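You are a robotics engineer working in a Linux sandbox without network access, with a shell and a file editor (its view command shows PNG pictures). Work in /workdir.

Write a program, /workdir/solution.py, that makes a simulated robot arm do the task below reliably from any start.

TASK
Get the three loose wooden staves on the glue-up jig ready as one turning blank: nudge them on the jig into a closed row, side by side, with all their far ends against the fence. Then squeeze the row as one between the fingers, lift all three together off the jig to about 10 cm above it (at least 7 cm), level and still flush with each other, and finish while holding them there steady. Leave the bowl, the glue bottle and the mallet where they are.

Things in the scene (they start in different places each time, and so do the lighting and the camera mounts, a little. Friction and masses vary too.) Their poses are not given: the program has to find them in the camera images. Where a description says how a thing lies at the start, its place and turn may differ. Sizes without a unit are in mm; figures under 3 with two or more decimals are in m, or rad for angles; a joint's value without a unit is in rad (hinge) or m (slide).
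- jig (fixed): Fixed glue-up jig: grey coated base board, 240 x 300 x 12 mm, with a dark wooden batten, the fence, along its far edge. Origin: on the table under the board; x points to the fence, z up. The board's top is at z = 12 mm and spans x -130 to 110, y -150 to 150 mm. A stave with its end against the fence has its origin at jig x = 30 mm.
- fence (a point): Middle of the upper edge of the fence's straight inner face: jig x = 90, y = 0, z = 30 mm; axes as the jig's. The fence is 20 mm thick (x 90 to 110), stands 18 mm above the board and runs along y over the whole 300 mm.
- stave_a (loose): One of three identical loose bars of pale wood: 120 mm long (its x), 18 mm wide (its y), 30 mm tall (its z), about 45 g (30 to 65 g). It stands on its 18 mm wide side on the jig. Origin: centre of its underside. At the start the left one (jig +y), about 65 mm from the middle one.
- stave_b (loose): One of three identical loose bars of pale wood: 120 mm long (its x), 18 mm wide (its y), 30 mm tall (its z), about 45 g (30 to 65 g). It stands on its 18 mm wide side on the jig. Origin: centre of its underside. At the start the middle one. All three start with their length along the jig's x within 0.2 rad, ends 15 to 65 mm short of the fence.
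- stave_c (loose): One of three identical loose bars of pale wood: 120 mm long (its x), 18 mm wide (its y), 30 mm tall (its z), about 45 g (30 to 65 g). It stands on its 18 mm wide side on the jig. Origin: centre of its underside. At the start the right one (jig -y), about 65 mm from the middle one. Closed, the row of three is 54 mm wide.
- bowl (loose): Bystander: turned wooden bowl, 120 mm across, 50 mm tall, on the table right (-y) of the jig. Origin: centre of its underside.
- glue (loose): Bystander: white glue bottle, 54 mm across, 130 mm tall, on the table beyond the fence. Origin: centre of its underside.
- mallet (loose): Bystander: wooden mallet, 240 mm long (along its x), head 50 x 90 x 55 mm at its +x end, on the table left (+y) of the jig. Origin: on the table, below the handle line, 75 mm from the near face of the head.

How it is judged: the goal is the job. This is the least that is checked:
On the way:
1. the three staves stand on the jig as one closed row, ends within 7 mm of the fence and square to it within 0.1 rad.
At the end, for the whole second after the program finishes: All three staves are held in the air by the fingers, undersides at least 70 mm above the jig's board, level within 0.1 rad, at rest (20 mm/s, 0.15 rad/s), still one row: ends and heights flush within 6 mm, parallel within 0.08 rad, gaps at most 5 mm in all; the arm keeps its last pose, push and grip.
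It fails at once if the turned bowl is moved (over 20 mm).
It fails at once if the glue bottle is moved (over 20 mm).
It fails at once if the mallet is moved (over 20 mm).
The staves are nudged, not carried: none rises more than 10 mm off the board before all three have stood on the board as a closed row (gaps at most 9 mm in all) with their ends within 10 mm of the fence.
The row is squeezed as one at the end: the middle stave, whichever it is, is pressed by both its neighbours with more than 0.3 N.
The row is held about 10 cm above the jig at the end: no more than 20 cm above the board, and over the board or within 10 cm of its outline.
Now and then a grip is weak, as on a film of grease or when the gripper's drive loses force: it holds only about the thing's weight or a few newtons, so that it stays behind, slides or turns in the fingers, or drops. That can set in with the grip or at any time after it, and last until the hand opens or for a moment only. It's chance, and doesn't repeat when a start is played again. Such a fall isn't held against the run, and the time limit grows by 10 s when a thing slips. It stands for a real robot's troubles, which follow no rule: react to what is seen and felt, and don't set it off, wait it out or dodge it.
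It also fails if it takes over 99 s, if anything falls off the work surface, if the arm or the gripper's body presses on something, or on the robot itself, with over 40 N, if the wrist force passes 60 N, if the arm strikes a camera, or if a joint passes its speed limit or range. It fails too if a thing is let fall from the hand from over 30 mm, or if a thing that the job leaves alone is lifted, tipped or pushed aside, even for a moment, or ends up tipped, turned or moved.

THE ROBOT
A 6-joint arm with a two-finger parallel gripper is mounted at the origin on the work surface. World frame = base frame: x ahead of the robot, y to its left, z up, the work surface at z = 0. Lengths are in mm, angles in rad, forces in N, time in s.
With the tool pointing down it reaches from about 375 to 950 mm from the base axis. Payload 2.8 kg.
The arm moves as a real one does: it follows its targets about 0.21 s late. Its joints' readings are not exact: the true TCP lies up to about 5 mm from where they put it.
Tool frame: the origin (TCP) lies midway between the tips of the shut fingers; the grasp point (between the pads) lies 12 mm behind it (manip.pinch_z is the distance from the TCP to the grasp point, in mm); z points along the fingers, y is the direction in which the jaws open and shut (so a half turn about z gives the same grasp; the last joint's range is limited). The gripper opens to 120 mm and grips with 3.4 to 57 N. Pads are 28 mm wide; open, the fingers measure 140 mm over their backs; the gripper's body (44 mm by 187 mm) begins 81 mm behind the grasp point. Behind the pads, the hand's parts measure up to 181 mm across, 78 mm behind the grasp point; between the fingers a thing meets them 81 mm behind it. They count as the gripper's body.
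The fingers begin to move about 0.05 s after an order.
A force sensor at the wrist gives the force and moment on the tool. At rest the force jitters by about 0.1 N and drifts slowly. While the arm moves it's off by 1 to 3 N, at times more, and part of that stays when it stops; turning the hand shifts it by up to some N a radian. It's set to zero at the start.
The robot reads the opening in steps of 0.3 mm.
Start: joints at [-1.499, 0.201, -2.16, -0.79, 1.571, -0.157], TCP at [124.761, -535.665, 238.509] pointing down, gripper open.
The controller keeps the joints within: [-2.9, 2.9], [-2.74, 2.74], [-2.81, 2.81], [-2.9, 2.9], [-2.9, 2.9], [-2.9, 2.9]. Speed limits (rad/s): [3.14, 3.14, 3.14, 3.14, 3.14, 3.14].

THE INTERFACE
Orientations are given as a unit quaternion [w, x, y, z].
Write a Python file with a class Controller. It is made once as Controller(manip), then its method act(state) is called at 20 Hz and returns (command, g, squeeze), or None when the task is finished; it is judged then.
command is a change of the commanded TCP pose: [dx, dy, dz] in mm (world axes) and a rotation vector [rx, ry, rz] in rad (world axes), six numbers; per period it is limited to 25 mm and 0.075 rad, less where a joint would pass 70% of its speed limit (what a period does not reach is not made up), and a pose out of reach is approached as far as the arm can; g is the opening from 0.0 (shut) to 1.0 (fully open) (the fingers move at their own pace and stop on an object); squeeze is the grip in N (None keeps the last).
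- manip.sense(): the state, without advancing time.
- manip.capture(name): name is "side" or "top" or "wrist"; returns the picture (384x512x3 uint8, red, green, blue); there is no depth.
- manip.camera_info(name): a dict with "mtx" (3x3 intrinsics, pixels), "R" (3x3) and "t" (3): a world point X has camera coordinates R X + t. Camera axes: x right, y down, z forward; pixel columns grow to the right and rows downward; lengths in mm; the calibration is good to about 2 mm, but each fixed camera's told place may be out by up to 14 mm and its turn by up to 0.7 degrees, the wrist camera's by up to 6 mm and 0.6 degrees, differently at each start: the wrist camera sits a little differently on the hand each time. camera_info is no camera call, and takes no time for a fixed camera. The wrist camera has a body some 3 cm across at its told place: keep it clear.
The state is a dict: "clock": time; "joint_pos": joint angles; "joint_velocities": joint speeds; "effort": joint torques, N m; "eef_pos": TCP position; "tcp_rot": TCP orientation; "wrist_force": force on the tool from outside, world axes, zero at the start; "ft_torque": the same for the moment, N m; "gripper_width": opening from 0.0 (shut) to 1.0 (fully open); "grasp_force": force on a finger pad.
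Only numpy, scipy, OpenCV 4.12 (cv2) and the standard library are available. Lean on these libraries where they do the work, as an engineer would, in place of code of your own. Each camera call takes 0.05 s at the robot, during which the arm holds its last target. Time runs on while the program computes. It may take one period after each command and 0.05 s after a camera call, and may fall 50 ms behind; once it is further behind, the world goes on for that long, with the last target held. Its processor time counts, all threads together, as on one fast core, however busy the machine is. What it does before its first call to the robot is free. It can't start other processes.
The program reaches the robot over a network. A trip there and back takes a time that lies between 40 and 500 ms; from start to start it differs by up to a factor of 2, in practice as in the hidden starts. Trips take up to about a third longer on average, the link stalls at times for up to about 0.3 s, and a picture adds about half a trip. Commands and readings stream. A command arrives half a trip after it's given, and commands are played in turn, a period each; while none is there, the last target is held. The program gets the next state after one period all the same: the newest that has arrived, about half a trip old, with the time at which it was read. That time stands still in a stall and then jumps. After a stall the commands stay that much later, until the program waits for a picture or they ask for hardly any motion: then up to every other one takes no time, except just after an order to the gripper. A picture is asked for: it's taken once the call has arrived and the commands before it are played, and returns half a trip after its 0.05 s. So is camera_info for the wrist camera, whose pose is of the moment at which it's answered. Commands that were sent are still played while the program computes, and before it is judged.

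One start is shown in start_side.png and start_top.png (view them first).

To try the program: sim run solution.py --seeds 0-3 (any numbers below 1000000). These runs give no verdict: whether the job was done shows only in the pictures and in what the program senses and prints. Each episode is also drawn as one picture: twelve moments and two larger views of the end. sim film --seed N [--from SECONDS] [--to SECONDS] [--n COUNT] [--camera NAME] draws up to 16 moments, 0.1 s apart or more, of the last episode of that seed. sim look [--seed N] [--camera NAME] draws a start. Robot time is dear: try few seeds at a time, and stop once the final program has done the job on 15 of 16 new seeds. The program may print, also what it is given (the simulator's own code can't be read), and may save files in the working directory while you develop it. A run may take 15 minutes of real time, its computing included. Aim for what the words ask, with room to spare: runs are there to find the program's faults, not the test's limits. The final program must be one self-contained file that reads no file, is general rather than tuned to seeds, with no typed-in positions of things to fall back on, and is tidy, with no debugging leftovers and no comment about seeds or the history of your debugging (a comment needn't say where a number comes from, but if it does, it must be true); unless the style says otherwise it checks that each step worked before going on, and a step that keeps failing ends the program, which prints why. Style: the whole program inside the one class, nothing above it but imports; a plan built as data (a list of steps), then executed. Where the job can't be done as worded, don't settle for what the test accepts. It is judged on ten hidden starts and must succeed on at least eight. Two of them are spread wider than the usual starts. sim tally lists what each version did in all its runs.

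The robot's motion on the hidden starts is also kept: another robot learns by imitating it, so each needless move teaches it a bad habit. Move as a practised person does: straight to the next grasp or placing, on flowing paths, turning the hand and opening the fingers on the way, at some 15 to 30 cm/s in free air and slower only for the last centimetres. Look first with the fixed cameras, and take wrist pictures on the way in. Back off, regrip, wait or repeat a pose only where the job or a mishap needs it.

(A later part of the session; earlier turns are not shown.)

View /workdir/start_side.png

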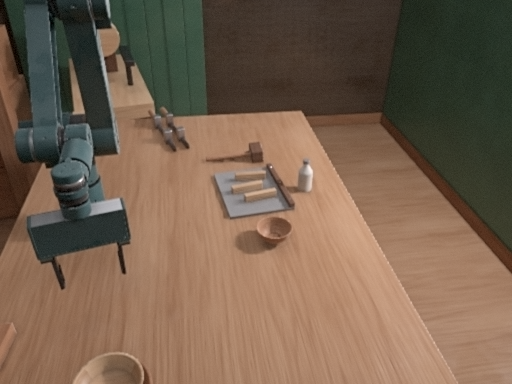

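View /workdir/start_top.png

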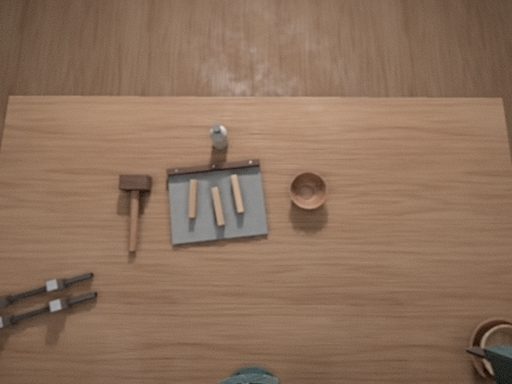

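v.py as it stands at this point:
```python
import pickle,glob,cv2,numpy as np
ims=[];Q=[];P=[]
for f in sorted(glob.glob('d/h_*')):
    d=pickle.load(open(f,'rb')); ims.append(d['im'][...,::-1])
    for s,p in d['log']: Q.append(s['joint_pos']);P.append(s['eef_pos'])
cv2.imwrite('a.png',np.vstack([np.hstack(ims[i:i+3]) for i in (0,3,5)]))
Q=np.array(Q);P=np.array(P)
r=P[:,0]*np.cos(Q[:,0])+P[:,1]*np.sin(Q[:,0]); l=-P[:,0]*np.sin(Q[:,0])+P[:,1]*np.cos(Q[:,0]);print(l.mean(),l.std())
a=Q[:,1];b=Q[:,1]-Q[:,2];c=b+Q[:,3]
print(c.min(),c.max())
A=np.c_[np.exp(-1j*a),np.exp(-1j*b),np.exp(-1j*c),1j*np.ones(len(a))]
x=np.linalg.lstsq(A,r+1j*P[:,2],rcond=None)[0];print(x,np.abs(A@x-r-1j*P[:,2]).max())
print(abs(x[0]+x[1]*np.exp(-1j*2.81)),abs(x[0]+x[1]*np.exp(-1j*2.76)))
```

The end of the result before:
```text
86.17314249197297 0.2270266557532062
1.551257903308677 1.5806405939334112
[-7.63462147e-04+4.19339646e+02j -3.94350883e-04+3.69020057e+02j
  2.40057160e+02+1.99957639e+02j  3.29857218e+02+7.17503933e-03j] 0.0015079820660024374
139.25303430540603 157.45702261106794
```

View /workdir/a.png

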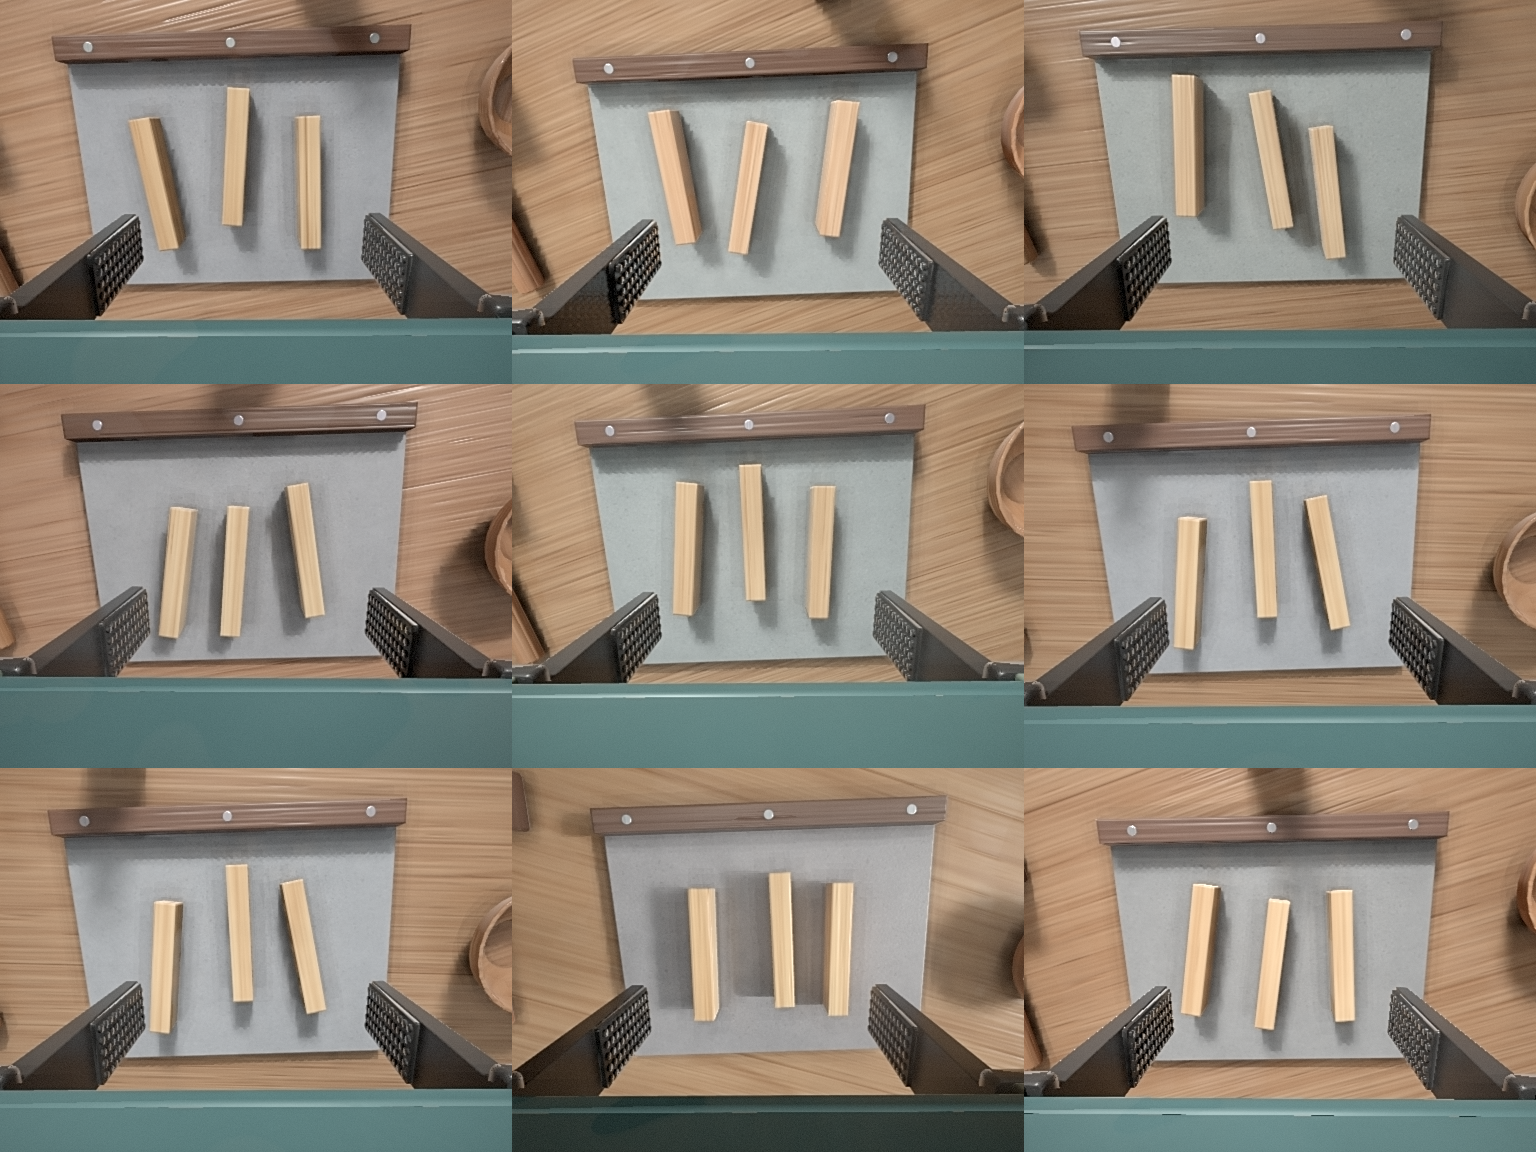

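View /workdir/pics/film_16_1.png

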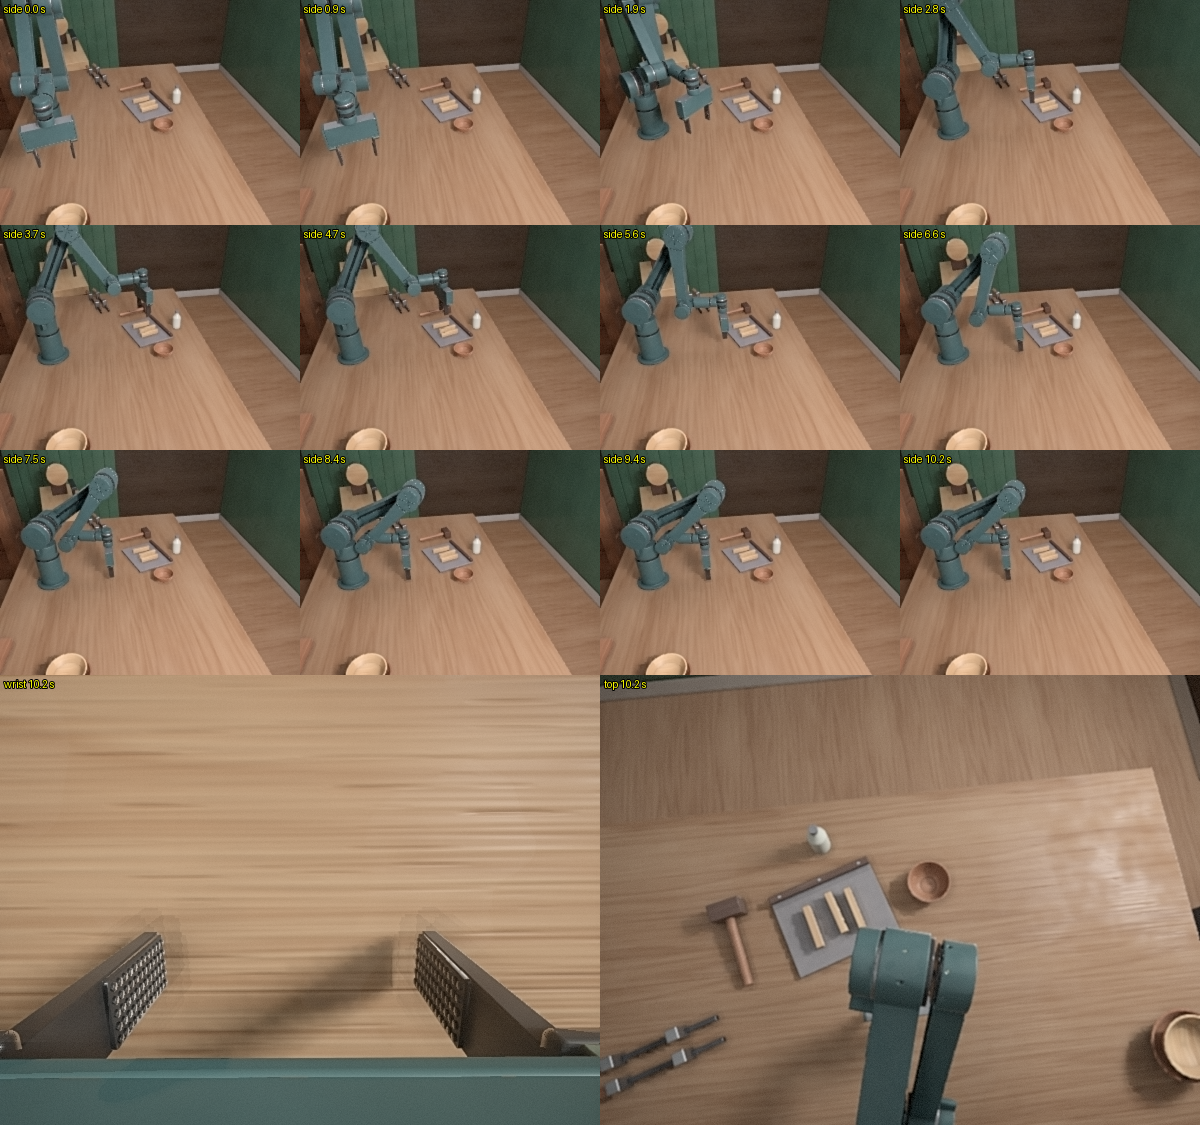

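```bash
cd /workdir; cat > v.py <<'E'
import pickle,glob,cv2,numpy as np,time
from scipy.spatial.transform import Rotation as Ro
from scipy import ndimage
D=[pickle.load(open(f,'rb')) for f in sorted(glob.glob('d/h_*'))]
for d in D:
    s=d['st2'];c=d['ci'];R=Ro.from_quat(s['tcp_rot'],scalar_first=True).as_matrix()
    o=R.T@(-c['R'].T@c['t']-s['eef_pos']);M=R.T@c['R'].T;K=c['mtx'];print(o,Ro.from_matrix(M).as_euler('ZXY'))
def proj(P,o):
    q=(P-o[...,None,:])@M@K.T; return q[...,:2]/q[...,2:]
def cal(im,tip,up):
    g=np.log(cv2.GaussianBlur(im.astype(np.float32).mean(2),(0,0),0.7)+10)
    P=[];N=[]
    for s in(1,-1):
        for a,b,n,k in(((14,62,0),(14,67,0),(1,0,0),8),((12,60,0),(-12,60,0),(0,-1,0),10),((14,tip,-1),(14,up,-30),(.6,.6,0),10)):
            P.append(np.linspace(a,b,k)*[1,s,1]);N+=[np.array(n)*[1,s,1]]*k
    P=np.vstack(P);N=np.array(N)*.8
    best=o
    for r,n in((8,17),(1,9)):
        G=best+np.stack(np.meshgrid(*[np.linspace(-r,r,n)]*3),-1).reshape(-1,3)
        f=lambda P:cv2.remap(g,proj(P,G).astype(np.float32),None,cv2.INTER_LINEAR)
        sc=np.tanh((f(P+N)-f(P-N))*2).mean(1);best=G[sc.argmax()]
    return best,sc.max(),proj(P,best)
for tip in(67,68,69,70):
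    print(tip,[round(float(np.mean([cal(d['im'],tip,up)[1] for d in D])),3) for up in(67,68,69,70,71)])
ims=[]
for d in D:
    t=time.time();b,sc,px=cal(d['im'],68.5,69.5);print((b-o).round(1),(cal(d['im2'],68.5,69.5)[0]-o).round(1),sc,time.time()-t)
    im=cv2.resize(d['im'][...,::-1],None,fx=4,fy=4,interpolation=cv2.INTER_CUBIC)
    for p in px: cv2.circle(im,tuple(int(v) for v in p*4+2),1,(0,0,255),-1)
    ims.append(np.hstack([im[780:1120,340:640],im[780:1120,1400:1700]]))
cv2.imwrite('a.png',np.vstack([np.hstack(ims[i:i+2]) for i in (0,2,4,6)]))
for f in glob.glob('d/p_*'):
    b,sc,_=cal(pickle.load(open(f,'rb'))['wrist'][0],68.5,69.5);print((b-o).round(1),sc)
E
python3 v.py
```

View /workdir/a.png

```text
[  65.97809694    2.22226514 -163.23340294] [ 1.57191764e+00 -2.41336023e-01  1.09379277e-03]
[  66.30903838    1.78215808 -162.92389843] [ 1.57120005e+00 -2.41615540e-01  1.39651278e-03]
[  66.19004336    1.85230659 -162.99319527] [ 1.57161006e+00 -2.40967496e-01  1.12160643e-03]
[  66.24463917    1.90893604 -162.98271296] [ 1.57161900e+00 -2.41070999e-01  1.41070638e-03]
[  65.99116647    2.14190117 -163.15761217] [ 1.57186262e+00 -2.40788105e-01  1.26811894e-03]
[  65.58036221    2.26217225 -163.13319257] [ 1.57343671 -0.24091373  0.00179415]
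[  66.09922983    1.58337306 -162.92806418] [ 1.57197553 -0.24112895  0.00179391]
[  66.20623021    1.9775456  -162.95653428] [ 1.57147661e+00 -2.41152802e-01  1.31979335e-03]
67 [0.663, 0.697, 0.7, 0.68, 0.639]
68 [0.669, 0.704, 0.711, 0.688, 0.645]
69 [0.65, 0.683, 0.692, 0.671, 0.63]
70 [0.619, 0.643, 0.649, 0.63, 0.593]
[ 0.5 -0.2  4.2] [ 0.5 -0.2  4.2] 0.7151176 0.03416132926940918
[ 3.2 -3.2  4.5] [ 3.2 -3.2  4.5] 0.68101925 0.03887438774108887
[ 0.5 -3.5  7.2] [ 0.5 -3.5  7.5] 0.7213978 0.03367114067077637
[-4.2 -3.   0.8] [-4.2 -3.   0.8] 0.6532959 0.03378868103027344
[-1.  -1.8 -1.5] [-1.  -1.8 -1.5] 0.6387783 0.03529930114746094
[-0.2 -1.5  6. ] [-0.2 -1.5  6. ] 0.72268736 0.0339510440826416
[2.2 2.5 4.2] [2.2 2.5 4.2] 0.80662125 0.0345911979675293
[ 4.2 -2.5  1.8] [ 4.2 -2.5  2.2] 0.64036286 0.03556489944458008
[ 0.2 -3.5  8. ] 0.82364506
[-1.2 -1.8 -1. ] 0.804942
[-0.2 -1.5  6. ] 0.8726979
[ 3.2 -3.2  5. ] 0.7996732
[-4.2 -3.   1. ] 0.6987084
[2.2 2.5 4. ] 0.5575503
[ 0.2 -0.2  5. ] 0.8811722
[ 4.2 -2.5  2.2] 0.79130745
```

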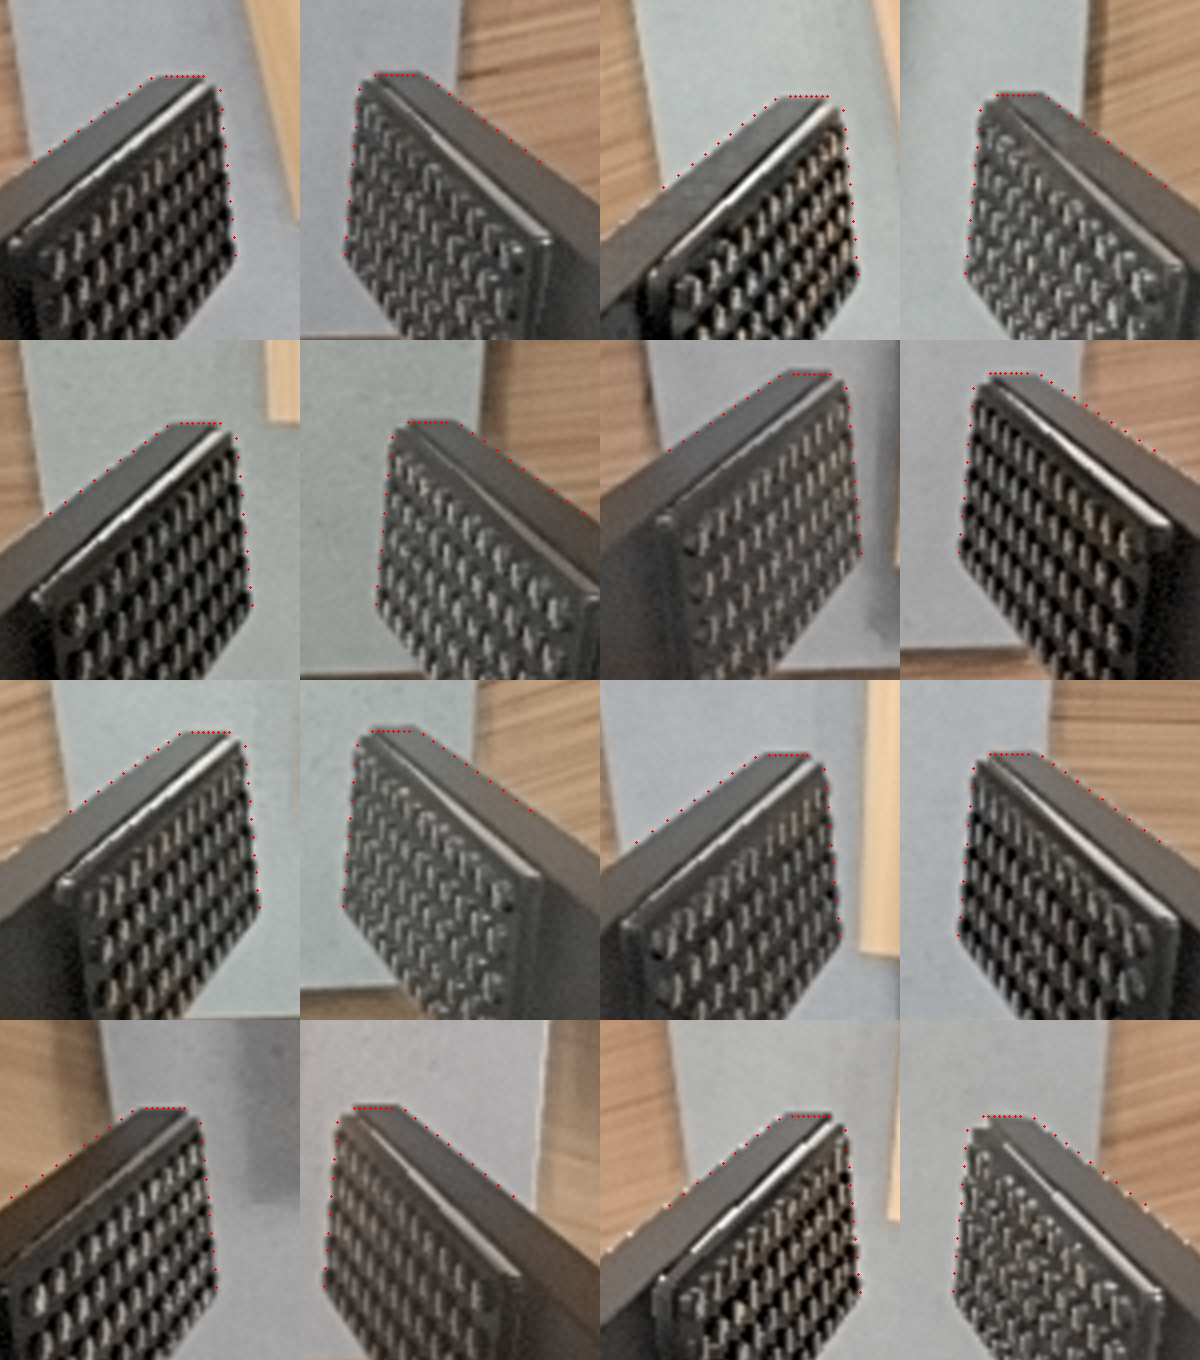

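```bash
cd /workdir; cat > solution.py <<'E'
import cv2
import numpy as np
from scipy import ndimage, optimize
from scipy.spatial.transform import Rotation


class Controller:
    PERIOD = 0.05
    HOME = (124.761, -535.665, 238.509)
    OPEN = 120.0
    PAD_HALF = 14.0
    BOARD_Z, FENCE_Z, TOP_Z = 12.0, 30.0, 42.0
    FENCE_X = 90.0
    LENGTH, WIDTH, ROW = 120.0, 18.0, 54.0
    WORK_Z = 21.0
    MARGIN = 13.0
    ROLL = 0.3

    def __init__(self, manip):
        self.manip = manip
        self.state = manip.sense()
        heading = self.tool_rotation().apply([1, 0, 0])
        self.target = np.array([*self.HOME, np.arctan2(heading[1], heading[0]), 0, 0, self.OPEN])
        self.squeeze = 10.0
        self.commands = self.execute()

    def act(self, state):
        self.state = state
        return next(self.commands, None)

    def execute(self):
        self.find_jig()
        for step in (self.survey, self.gather, self.push, self.grip, self.lift):
            yield from step()

    def find_jig(self):
        wrist = self.manip.camera_info("wrist")
        self.state = self.manip.sense()
        tool = self.tool_rotation().as_matrix()
        self.lens = wrist["mtx"] @ wrist["R"] @ tool
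        self.eye = tool.T @ (-wrist["R"].T @ wrist["t"] - self.state["eef_pos"])
        info = self.manip.camera_info("top")
        image = self.manip.capture("top")
        grey = (self.warmth(image) < 0.1) & (image.mean(2) > 50)
        eye = -info["R"].T @ info["t"]
        for c in cv2.findContours(grey.astype(np.uint8), cv2.RETR_EXTERNAL, cv2.CHAIN_APPROX_NONE)[0]:
            rays = np.c_[c[:, 0], np.ones(len(c))] @ np.linalg.inv(info["mtx"] @ info["R"]).T
            pts = (eye + rays * (self.BOARD_Z - eye[2]) / rays[:, 2:])[:, :2].astype(np.float32)
            centre, size, angle = cv2.minAreaRect(pts)
            if np.allclose(sorted(size), (230, 300), atol=30):
                self.yaw = np.radians((angle + 90 * (size[0] > size[1]) + 90) % 180 - 90)
                self.origin = np.array([*centre, 0.0])
                self.origin = self.to_world([20, 0, 0])

    def survey(self):
        yield from self.move([(self.pose(-20, 0, 140), 300)], blend=0.6)
        image = self.look()
        self.calibrate(image)
        self.find_fence(image, 30, 0.08)
        self.staves = self.find_staves(image)
        print(self.staves.round(2).tolist())

    def gather(self):
        right, middle, left = self.staves
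        side = 1 if abs(left[0] - middle[0]) > abs(right[0] - middle[0]) else -1
        swept, far = (left, right) if side > 0 else (right, left)
        travel = max(left[1] - right[1] + self.WIDTH + self.MARGIN - self.OPEN, 0)
        shift = (middle[0] + far[0]) / 2 - swept[0]
        x0 = swept[0] + np.clip(shift, -6, 6)
        x1 = swept[0] + np.clip(shift, -10 - 0.4 * travel, 10 + 0.4 * travel)
        y0 = self.flank(swept, x0, side)
        y1 = self.flank(far, x1, -side) + side * self.OPEN

        def tip_at(x, y, rise, roll):
            return self.pose(x, y - side * 60 * np.cos(roll), self.WORK_Z + rise + 68 * np.sin(roll), roll=-side * roll)
        if side * (y0 - y1) > 0:
            path = [(tip_at(x0, y0, 45, self.ROLL), 200), (tip_at(x0, y0, 0, self.ROLL), 130),
                    (tip_at(x1, y1, 0, 0.85 * self.ROLL), 90), (tip_at(x1, y1, 0, 0), 90)]
        else:
            y1 = (y0 + y1) / 2
            path = [(tip_at(x1, y1, 45, 0), 200), (tip_at(x1, y1, 0, 0), 130)]
        y = y1 - side * 60
        yield from self.move(path + [(self.pose(x1, y, self.WORK_Z, self.ROW - 8), 60)])
        yield from self.wait_for_fingers()
        self.row_y = y
        self.rear = self.staves[:, 0].min() - 60
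        image = self.look()
        self.find_fence(image, 8, 0.0)

    def push(self):
        y, z = self.row_y, self.WORK_Z
        x = self.to_jig(self.target[:3])[0]
        behind = self.rear - self.PAD_HALF - 12
        lean = np.clip((360 - np.hypot(*self.to_world([behind, y, 0])[:2])) / 200, 0, 0.4)
        z1 = z + self.PAD_HALF * np.sin(lean)
        nose = self.PAD_HALF / np.cos(lean) + (self.TOP_Z - z1) * np.tan(lean)
        home = self.FENCE_X - self.LENGTH - nose
        yield from self.move([(self.pose(x, y, z, 70), 150),
                              (self.pose(self.rear - nose - 6, y, z1, 70, lean=lean), 170),
                              (self.pose(self.rear - nose - 12, y, z1, 10, lean=lean), 110),
                              (self.pose(home - 5, y, z1, 10, lean=lean), 90),
                              (self.pose(home + 2, y, z1, 10, lean=lean), 10)])
        print("home", home, lean)
        for _ in range(10):
            yield self.command(self.target)
        self.nose, self.lean = nose, lean

    def grip(self):
        x, y, z = self.to_jig(self.target[:3])
        mid = self.FENCE_X - self.LENGTH / 2
        self.squeeze = 40.0
        yield from self.move([(self.pose(x - 8, y, z, 10, lean=self.lean), 60),
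                              (self.pose(x - 8, y, z, 80, lean=self.lean), 110),
                              (self.pose(mid, y, self.WORK_Z, 80), 170),
                              (self.pose(mid, y, self.WORK_Z, self.ROW - 8), 50)])
        yield from self.wait_for_fingers()
        self.look()

    def lift(self):
        up = self.target.copy()
        up[2] += 100
        yield from self.move([(up, 130)], blend=0.5)
        for _ in range(6):
            yield self.command(self.target)
        self.look()

    def flank(self, stave, x, side):
        slope = np.tan(stave[2])
        return stave[1] + slope * (x - stave[0]) + side * (self.WIDTH / 2 + self.PAD_HALF * abs(slope) + self.MARGIN)

    # Motion

    def to_world(self, points):
        return np.asarray(points, float) @ Rotation.from_euler("z", -self.yaw).as_matrix() + self.origin

    def to_jig(self, points):
        return (points - self.origin) @ Rotation.from_euler("z", self.yaw).as_matrix()

    def tool_rotation(self):
        return Rotation.from_quat(np.roll(self.state["tcp_rot"], -1))

    def pose(self, x, y, z, opening=OPEN, lean=0.0, roll=0.0):
        return np.array([*self.to_world([x, y, z]), self.yaw, lean, roll, opening])

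    def command(self, pose):
        old, new = Rotation.from_euler("ZYX", [self.target[3:6], pose[3:6]])
        change = np.r_[pose[:3] - self.target[:3], (new * old.inv()).as_rotvec()]
        self.target = pose
        return change, float(np.clip(pose[6] / self.OPEN, 0, 1)), self.squeeze

    def move(self, legs, blend=0.3):
        poses = np.array([self.target] + [pose for pose, _ in legs])
        steps = np.diff(poses, axis=0)
        distance = np.maximum(np.linalg.norm(steps[:, :3], axis=1), abs(steps[:, 6]) / 2)
        spans = np.maximum(distance / [speed for _, speed in legs], np.linalg.norm(steps[:, 3:6], axis=1) / 0.8)
        times = np.r_[0, np.cumsum(spans + 1e-6)]
        half = round(blend / 2 / self.PERIOD)
        ticks = np.arange(1 - half, np.ceil(times[-1] / self.PERIOD) + half + 1) * self.PERIOD
        path = np.column_stack([np.interp(ticks, times, column) for column in poses.T])
        window = np.hanning(2 * half + 3)
        path[:, :6] = ndimage.convolve1d(path[:, :6], window / window.sum(), axis=0, mode="nearest")
        path[:, 6] = np.interp(ticks - 0.15, times, poses[:, 6])
        for pose in path:
            yield self.command(pose)

    def wait_for_fingers(self):
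        for _ in range(20):
            if self.state["grasp_force"] > 0.7 * self.squeeze:
                return
            yield self.command(self.target)

    # Vision

    def look(self):
        image = self.manip.capture("wrist")
        self.state = self.manip.sense()
        return image

    @staticmethod
    def warmth(image):
        red, _, blue = cv2.split(cv2.GaussianBlur(image.astype(np.float32), (0, 0), 0.7))
        return (red - blue) / (red + blue + 1)

    def sample(self, layer, rays):
        pixels = rays @ self.lens.T
        return cv2.remap(layer, (pixels[..., :2] / pixels[..., 2:]).astype(np.float32), None, cv2.INTER_LINEAR)

    def rays(self, x, y, z):
        points = self.to_world(np.stack(np.broadcast_arrays(x, y, z), -1))
        return (points - self.state["eef_pos"]) @ self.tool_rotation().as_matrix() - self.eye

    def calibrate(self, image):
        shade = np.log(cv2.GaussianBlur(image.mean(2, dtype=np.float32), (0, 0), 0.7) + 10)
        edges = [((14, 62, 0), (14, 67, 0), (0.8, 0, 0)), ((12, 60, 0), (-12, 60, 0), (0, -0.8, 0)),
                 ((14, 68, -1), (14, 69, -30), (0.5, 0.5, 0))]
        points = np.vstack([np.linspace(a, b, 8) * (1, s, 1) for a, b, _ in edges for s in (1, -1)])
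        outward = np.vstack([np.tile(n, (8, 1)) * (1, s, 1) for _, _, n in edges for s in (1, -1)])

        def contrast(rays):
            return np.tanh(2 * (self.sample(shade, rays + outward) - self.sample(shade, rays - outward))).mean(1)
        for reach, count in ((9, 13j), (1.2, 9j)):
            eyes = self.eye + np.mgrid[(slice(-reach, reach, count),) * 3].reshape(3, -1).T
            self.eye = eyes[contrast(points - eyes[:, None]).argmax()]

    def find_fence(self, image, reach, turn):
        warmth = self.warmth(image)
        eye = self.to_jig(self.state["eef_pos"] + self.tool_rotation().apply(self.eye))
        z = self.BOARD_Z if eye[0] < self.FENCE_X else self.FENCE_Z
        shifts, slopes = (g.reshape(-1, 1) for g in np.meshgrid(np.arange(-reach, reach, reach / 40), np.arange(-turn, turn + 0.001, 0.004)))
        y = np.linspace(-120, 120, 40)
        x = self.FENCE_X + shifts - slopes * y
        step = self.sample(warmth, self.rays(x + 1.5, y, z)) - self.sample(warmth, self.rays(x - 1.5, y, z))
        score = np.clip(step, 0, 0.15).mean(1)
        best = score.argmax()
        print("fence", shifts[best], slopes[best], score[best])
        fence = self.to_world([self.FENCE_X + shifts[best, 0], 0, 0])
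        self.yaw += slopes[best, 0]
        self.origin += fence - self.to_world([self.FENCE_X, 0, 0])

    def find_staves(self, image):
        wood = (self.warmth(image) > 0.11).astype(np.float32)
        x, y = np.mgrid[-124:88, -140:141]
        foot = np.minimum(*(self.sample(wood, self.rays(x, y, z)) for z in (self.BOARD_Z, self.TOP_Z))) > 0.5
        lab, n = ndimage.label(foot)
        out = []
        for k in range(1, n + 1):
            m = lab == k
            if m.sum() > 1200:
                out.append([x[m].mean(), y[m].mean(), np.arctan(np.polyfit(x[m], y[m], 1)[0])])
        return np.array(sorted(out, key=lambda s: s[1]))
E
cat > tail.py <<'E'


import pickle
Base=Controller
class Controller(Base):
    def __init__(s,m):
        s.log=[];s.pics=[];s.tag=int(abs(m.camera_info('top')['t'][0])*1000);print('tag',s.tag)
        super().__init__(m)
    def look(s):
        im=super().look()
        s.pics.append((im,{k:np.copy(v) if isinstance(v,np.ndarray) else v for k,v in s.__dict__.items() if isinstance(v,(np.ndarray,float,dict,bool))}))
        return im
    def act(s,st):
        try: r=super().act(st)
        except Exception:
            import traceback;print(traceback.format_exc());r=None
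        s.log.append((st,s.target.copy()))
        if r is None: pickle.dump(dict(log=s.log,pics=s.pics,origin=s.origin,yaw=s.yaw),open('d/r_%d.pkl'%s.tag,'wb'))
        return r
E
cat solution.py tail.py > dev.py; sim run dev.py --seeds 6-7; python3 -c "import matplotlib"
```

```text
seed 6: ran (16.3 s)
  peaks (forces smoothed over 0.04 s; joint_speed as a share of its limit): {'wrist_N': 15.05, 'joint_speed': 0.23}
  printed:
    tag 11598
    fence [3.] [0.012] 0.11463858
    [[-31.19, -49.73, 0.11], [-1.33, -1.38, 0.14], [13.2, 71.36, -0.07]]
    fence [-0.2] [-0.] 0.09843874
    home -44.0 0.0
seed 7: ran (15.65 s, 0.05 s of it while the program computed)
  peaks (forces smoothed over 0.04 s; joint_speed as a share of its limit): {'wrist_N': 11.19, 'joint_speed': 0.25}
  printed:
    tag 56956
    fence [0.75] [0.016] 0.14843309
    [[-20.86, -57.15, 0.03], [4.25, 6.58, -0.09], [-17.64, 77.35, 0.13]]
    fence [0.2] [-0.] 0.12464651
    home -44.0 0.0
seed 6 drawn, picture: /workdir/pics/film_18_6.png
seed 7 drawn, picture: /workdir/pics/film_18_7.png
2 run
Traceback (most recent call last):
  File "<string>", line 1, in <module>
    import matplotlib
ModuleNotFoundError: No module named 'matplotlib'
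```

```bash
cd /workdir; cat > show.py <<'E'
import pickle,sys,cv2,numpy as np
from scipy.spatial.transform import Rotation as Ro
d=pickle.load(open('d/r_%s.pkl'%sys.argv[1],'rb'));R=Ro.from_euler('z',d['yaw']).as_matrix()
np.set_printoptions(suppress=True,linewidth=200,precision=1,floatmode='fixed')
for s,t in d['log'][::int(sys.argv[4])]:
    if float(sys.argv[2])<s['clock']<float(sys.argv[3]): print('%.2f'%s['clock'],(t[:3]-d['origin'])@R,(s['eef_pos']-d['origin'])@R,'%.1f %.1f %.1f'%(t[6],s['gripper_width']*120,s['grasp_force']),s['wrist_force']@R)
E
cat > pics.py <<'E'
import pickle,sys,cv2,numpy as np
ims=[p[0][...,::-1] for t in sys.argv[1:] for p in pickle.load(open('d/r_%s.pkl'%t,'rb'))['pics']]
while len(ims)%4: ims.append(ims[0]*0)
cv2.imwrite('a.png',np.vstack([np.hstack(ims[i:i+4]) for i in range(0,len(ims),4)]))
E
python3 show.py 11598 3 20 2; python3 pics.py 11598 56956
```

View /workdir/a.png

View /workdir/pics/film_18_6.png

```text
3.06 [-36.4 -21.9 143.7] [-134.1 -187.2  172.0] 120.0 120.0 0.0 [-1.6  0.4  1.0]
3.17 [-28.3  -8.0 141.5] [-118.0 -159.6  167.7] 120.0 120.0 0.0 [-1.7  1.5  0.7]
3.25 [-24.2  -1.0 140.4] [-105.6 -138.5  164.3] 120.0 120.0 0.0 [-3.1 -0.1  1.2]
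3.37 [-22.9   1.1 140.0] [ -88.2 -108.7  159.6] 120.0 120.0 0.0 [-2.9  1.0  1.1]
3.47 [-22.8   1.4 140.0] [-73.3 -83.3 155.7] 120.0 120.0 0.0 [-2.1 -0.2  1.4]
4.08 [-22.8   0.9 138.6] [-23.8  -0.2 141.1] 120.0 120.0 0.0 [-2.7 -0.9  0.3]
4.22 [-23.1  -1.3 131.4] [-23.1   0.7 140.5] 120.0 120.0 0.0 [-2.3 -0.7  0.2]
4.30 [-23.7  -5.3 118.5] [-23.0   0.9 140.3] 120.0 120.0 0.0 [-2.4 -0.7  0.2]
4.41 [-24.2  -9.7 104.1] [-22.9   1.0 140.1] 120.0 120.0 0.0 [-2.4 -0.7  0.2]
4.51 [-24.7 -13.3  90.0] [-23.4   2.3 138.7] 120.0 120.0 0.0 [-2.6 -1.6  0.5]
4.62 [-25.0 -15.0  76.5] [-21.0   3.0 135.8] 120.0 120.0 0.0 [-2.0 -0.1  1.0]
4.71 [-25.0 -15.3  63.4] [-20.0   0.3 128.1] 120.0 120.0 0.0 [-2.8 -0.4  2.2]
4.78 [-24.8 -14.7  51.2] [-21.0  -2.9 118.3] 120.0 120.0 0.0 [-2.0 -0.6  1.0]
4.88 [-23.6 -11.3  43.2] [-21.5  -7.6 104.5] 120.0 120.0 0.0 [-1.3 -0.1 -0.3]
5.00 [-21.2  -4.3  40.5] [-21.8 -11.9  88.4] 120.0 120.0 0.0 [-1.6 -0.8  0.4]
5.10 [-18.3   4.1  39.9] [-21.8 -13.6  75.1] 120.0 120.0 0.0 [-0.9 -2.1 -0.1]
5.21 [-15.4  12.6  39.4] [-23.2 -13.6  60.6] 120.0 120.0 0.0 [-2.8 -1.2 -0.0]
5.31 [-12.5  21.1  38.9] [-25.6 -12.4  48.9] 120.0 120.0 0.0 [-2.7 -0.1 -0.8]
5.39 [-9.9 28.9 37.9] [-24.5 -10.5  43.4] 120.0 120.0 0.0 [-2.1 -1.5 -0.3]
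5.51 [-8.4 33.4 35.0] [-20.4  -2.1  41.2] 120.0 120.0 0.1 [-1.8 -1.2  1.9]
5.60 [-8.1 34.8 30.1] [-17.6   5.5  40.4] 120.0 120.0 0.0 [-2.6 -1.1  1.1]
5.71 [-8.1 35.4 25.1] [-14.4  14.7  39.7] 120.0 120.0 0.0 [-2.5 -0.5  0.8]
5.79 [-8.1 35.7 21.9] [-12.2  21.4  38.9] 120.0 120.0 0.0 [-3.5 -1.2  1.0]
5.91 [-8.1 35.8 21.0] [-9.7 28.5 36.6] 120.0 120.0 0.1 [-2.6 -0.8  0.7]
6.02 [-8.1 35.8 21.0] [-8.7 32.4 32.5] 110.3 120.0 0.1 [-3.2 -1.7  0.5]
6.08 [-8.1 35.8 21.0] [-8.5 34.1 29.4] 98.3 120.0 0.1 [-3.1 -1.5  2.8]
6.21 [-8.1 35.8 21.0] [-8.6 36.4 24.4] 86.3 120.0 0.1 [-3.3 -0.4  1.4]
6.31 [-8.1 35.8 21.0] [-8.4 37.1 22.3] 74.3 115.2 0.1 [-2.6 -0.9  0.1]
6.42 [-8.1 35.8 21.0] [-8.1 36.7 21.6] 62.3 103.6 0.0 [-2.7 -0.8  0.1]
6.51 [-8.1 35.8 21.0] [-7.8 36.1 21.5] 50.3 92.7 0.1 [-2.6 -1.1 -0.5]
6.58 [-8.1 35.8 21.0] [-7.8 36.0 21.4] 46.0 83.8 0.1 [-2.7 -0.7 -0.1]
6.72 [-8.1 35.8 21.0] [-7.7 35.8 21.4] 46.0 67.5 0.0 [-2.5 -0.8 -0.0]
6.81 [-8.1 35.8 21.0] [-7.7 35.7 21.4] 46.0 56.6 0.1 [-2.4 -1.1  0.0]
7.28 [-8.3 35.8 21.0] [-7.7 35.9 21.4] 46.0 53.8 10.0 [-2.3 -0.8  0.2]
7.35 [-11.1  35.8  21.0] [-7.7 35.9 21.4] 46.0 53.8 10.0 [-2.5 -0.7  0.1]
7.49 [-21.2  35.8  21.0] [-7.7 35.9 21.4] 46.0 53.8 10.0 [-2.3 -0.7  0.1]
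7.58 [-37.0  35.8  21.0] [-7.7 35.9 21.4] 70.0 53.8 10.0 [-2.3 -0.9  0.1]
7.68 [-54.0  35.8  21.0] [-7.7 35.9 21.4] 70.0 53.8 10.0 [-2.2 -0.7  0.1]
7.77 [-71.0  35.8  21.0] [-7.7 35.9 21.4] 70.0 53.8 10.0 [-2.2 -0.9  0.4]
7.89 [-88.0  35.8  21.0] [-15.3  35.8  19.6] 70.0 62.7 0.0 [-2.5 -0.7  1.0]
7.98 [-102.8   35.8   21.0] [-28.2  35.8  17.7] 70.0 68.8 0.0 [-2.3 -1.4 -0.1]
8.08 [-111.5   35.8   21.0] [-44.0  35.7  16.4] 70.0 69.9 0.0 [-2.3 -2.2 -0.8]
8.18 [-114.6   35.8   21.0] [-58.4  35.8  16.6] 66.9 69.9 0.0 [-1.6 -1.1  0.7]
8.28 [-114.2   35.8   21.0] [-76.2  35.8  17.0] 44.9 69.9 0.0 [-3.1 -0.8 -0.7]
8.38 [-108.6   35.8   21.0] [-90.9  35.9  18.4] 22.9 69.9 0.0 [-4.2 -1.6  0.3]
8.44 [-100.0   35.8   21.0] [-97.9  36.0  19.4] 10.0 69.9 0.0 [-3.0 -0.7 -0.1]
8.59 [-91.0  35.8  21.0] [-108.9   36.0   21.1] 10.0 55.5 0.0 [-3.0 -0.9  0.4]
8.68 [-82.0  35.8  21.0] [-111.7   35.9   21.1] 10.0 36.8 0.0 [-3.0 -0.6  0.4]
8.78 [-73.0  35.8  21.0] [-111.4   35.9   21.2] 10.0 16.0 0.0 [-2.5 -0.7  0.6]
8.88 [-64.0  35.8  21.0] [-107.9   36.2   19.9] 10.0 10.9 0.0 [-3.2 -0.8  0.4]
8.98 [-55.6  35.8  21.0] [-100.1   37.0   18.6] 10.0 10.2 0.0 [-2.1 -0.3  0.5]
9.08 [-50.0  35.8  21.0] [-91.5  37.8  18.5] 10.0 9.9 0.0 [-2.3  0.0  0.0]
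9.18 [-47.7  35.8  21.0] [-82.3  37.4  19.3] 10.0 9.9 0.0 [-2.6 -1.3  0.4]
9.28 [-46.7  35.8  21.0] [-72.7  36.8  19.9] 10.0 9.9 0.0 [-2.5 -1.3 -0.1]
9.38 [-45.7  35.8  21.0] [-62.8  36.3  20.4] 10.0 9.9 0.1 [-1.6 -1.3 -0.9]
9.48 [-44.7  35.8  21.0] [-55.4  36.0  20.7] 10.0 9.9 0.1 [-2.4 -0.2 -0.4]
9.57 [-43.7  35.8  21.0] [-51.2  35.9  20.8] 10.0 9.9 0.1 [-2.7 -0.7 -0.1]
9.68 [-42.7  35.8  21.0] [-48.8  35.8  20.8] 10.0 9.9 0.1 [-2.6 -0.7 -0.0]
9.76 [-42.2  35.8  21.0] [-47.5  35.8  20.8] 10.0 9.9 0.1 [-2.7 -0.9  0.1]
9.85 [-42.0  35.8  21.0] [-46.2  35.8  20.9] 10.0 9.9 0.1 [-3.0 -0.6 -0.2]
9.98 [-42.0  35.8  21.0] [-44.6  35.8  21.1] 10.0 9.9 0.1 [-2.9 -0.6 -0.5]
10.07 [-42.0  35.8  21.0] [-43.7  35.8  21.1] 10.0 9.9 1.1 [-4.6 -0.1  1.7]
10.16 [-42.0  35.8  21.0] [-43.6  35.9  21.0] 10.0 9.9 2.7 [-8.0 -0.7  5.6]
10.24 [-42.0  35.8  21.0] [-43.6  35.8  21.0] 10.0 9.9 4.3 [-11.1  -1.1   8.9]
10.38 [-42.0  35.8  21.0] [-43.6  35.9  20.9] 10.0 9.9 5.0 [-12.5  -1.2  10.2]
10.48 [-42.1  35.8  21.0] [-43.6  35.9  20.9] 10.0 9.9 5.1 [-12.8  -1.2  10.9]
10.48 [-43.7  35.8  21.0] [-43.6  35.9  20.9] 10.0 9.9 5.1 [-12.8  -1.2  10.9]
10.68 [-47.1  35.8  21.0] [-43.6  35.9  20.9] 10.0 9.9 5.2 [-13.0  -1.3  11.0]
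10.79 [-49.6  35.8  21.0] [-43.6  35.9  20.9] 10.0 9.9 5.2 [-13.0  -1.3  11.2]
10.88 [-50.0  35.8  21.0] [-43.6  35.9  20.9] 13.7 9.9 5.2 [-13.0  -1.2  11.0]
10.96 [-48.4  35.8  21.0] [-43.6  35.9  20.9] 35.7 9.9 5.2 [-13.0  -1.2  11.1]
11.07 [-40.0  35.8  21.0] [-43.6  35.9  20.9] 57.7 9.9 3.6 [-10.0  -0.9   7.6]
11.18 [-24.7  35.8  21.0] [-44.6  35.7  21.2] 79.7 11.2 0.0 [-1.7 -1.1  0.3]
11.24 [-7.8 35.8 21.0] [-46.3  35.6  21.0] 80.0 16.4 0.0 [-2.5 -1.1  0.3]
11.38 [ 9.1 35.8 21.0] [-47.9  35.4  20.7] 80.0 44.0 0.0 [-2.4 -0.7  0.2]
11.47 [22.8 35.8 21.0] [-46.9  35.6  20.8] 80.0 63.7 0.0 [-4.3 -0.8  1.1]
11.58 [29.1 35.8 21.0] [-34.5  36.3  22.0] 80.0 78.0 0.0 [-2.1 -1.5  0.5]
11.66 [30.0 35.8 21.0] [-22.4  36.3  23.9] 77.2 79.7 0.0 [-1.6 -1.9 -0.0]
11.78 [30.0 35.8 21.0] [-2.0 36.5 25.3] 67.2 80.1 0.0 [-1.9 -1.0  0.9]
11.88 [30.0 35.8 21.0] [12.9 36.4 25.5] 57.2 80.1 0.0 [-2.2 -1.4  1.2]
11.98 [30.0 35.8 21.0] [23.4 36.4 25.5] 47.2 79.1 0.0 [-2.3 -1.5  1.0]
12.07 [30.0 35.8 21.0] [27.4 36.2 24.0] 46.0 72.6 0.0 [-2.6 -1.1  0.4]
12.18 [30.0 35.8 21.0] [28.8 35.9 22.4] 46.0 62.4 0.1 [-2.3 -1.3  0.1]
12.22 [30.0 35.8 21.0] [29.1 35.8 22.1] 46.0 58.3 0.1 [-2.5 -1.4  0.3]
12.38 [30.0 35.8 21.1] [29.5 35.8 21.8] 46.0 53.8 40.0 [-9.0 -2.0  9.1]
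12.93 [30.0 35.8 22.3] [29.5 35.8 21.8] 46.0 53.8 40.0 [-10.0  -2.1  10.0]
13.01 [30.0 35.8 26.7] [29.5 35.8 21.8] 46.0 53.8 40.0 [-9.9 -2.0  9.9]
13.13 [30.0 35.8 35.3] [29.5 35.9 21.8] 46.0 53.8 40.0 [-9.8 -1.9 10.0]
13.23 [30.0 35.8 47.1] [29.5 35.8 21.8] 46.0 53.8 40.0 [-9.8 -2.0 10.0]
13.33 [30.0 35.8 60.0] [29.5 35.8 21.8] 46.0 53.8 40.0 [-9.0 -2.1 12.3]
13.43 [30.0 35.8 73.0] [28.6 35.7 22.2] 46.0 53.8 40.0 [-2.5 -1.1 -0.5]
13.52 [30.0 35.8 86.0] [28.0 35.9 26.4] 46.0 53.8 40.0 [-3.5  0.6 -4.1]
13.62 [30.0 35.8 98.7] [29.8 36.2 38.8] 46.0 53.8 40.0 [-5.3  0.7 -3.1]
13.72 [ 30.0  35.8 109.7] [32.4 36.0 53.5] 46.0 53.8 40.0 [-1.4 -1.3 -1.0]
13.82 [ 30.0  35.8 117.0] [32.2 36.0 66.1] 46.0 53.8 40.0 [-1.6 -1.6 -0.7]
13.91 [ 30.0  35.8 120.2] [32.2 36.2 76.9] 46.0 53.8 40.0 [-2.9 -0.9 -1.3]
14.04 [ 30.0  35.8 121.0] [32.3 36.2 94.0] 46.0 53.8 40.0 [-2.3 -1.4 -1.0]
14.13 [ 30.0  35.8 121.0] [ 32.1  36.1 104.5] 46.0 53.8 40.0 [-3.0 -0.9  0.0]
14.23 [ 30.0  35.8 121.0] [ 31.4  36.1 112.9] 46.0 53.8 40.0 [-2.7 -0.9 -0.6]
14.33 [ 30.0  35.8 121.0] [ 30.7  36.0 117.7] 46.0 53.8 40.0 [-2.8 -0.4 -0.8]
14.42 [ 30.0  35.8 121.0] [ 30.3  35.9 119.4] 46.0 53.8 40.0 [-2.9 -0.5 -1.2]
```

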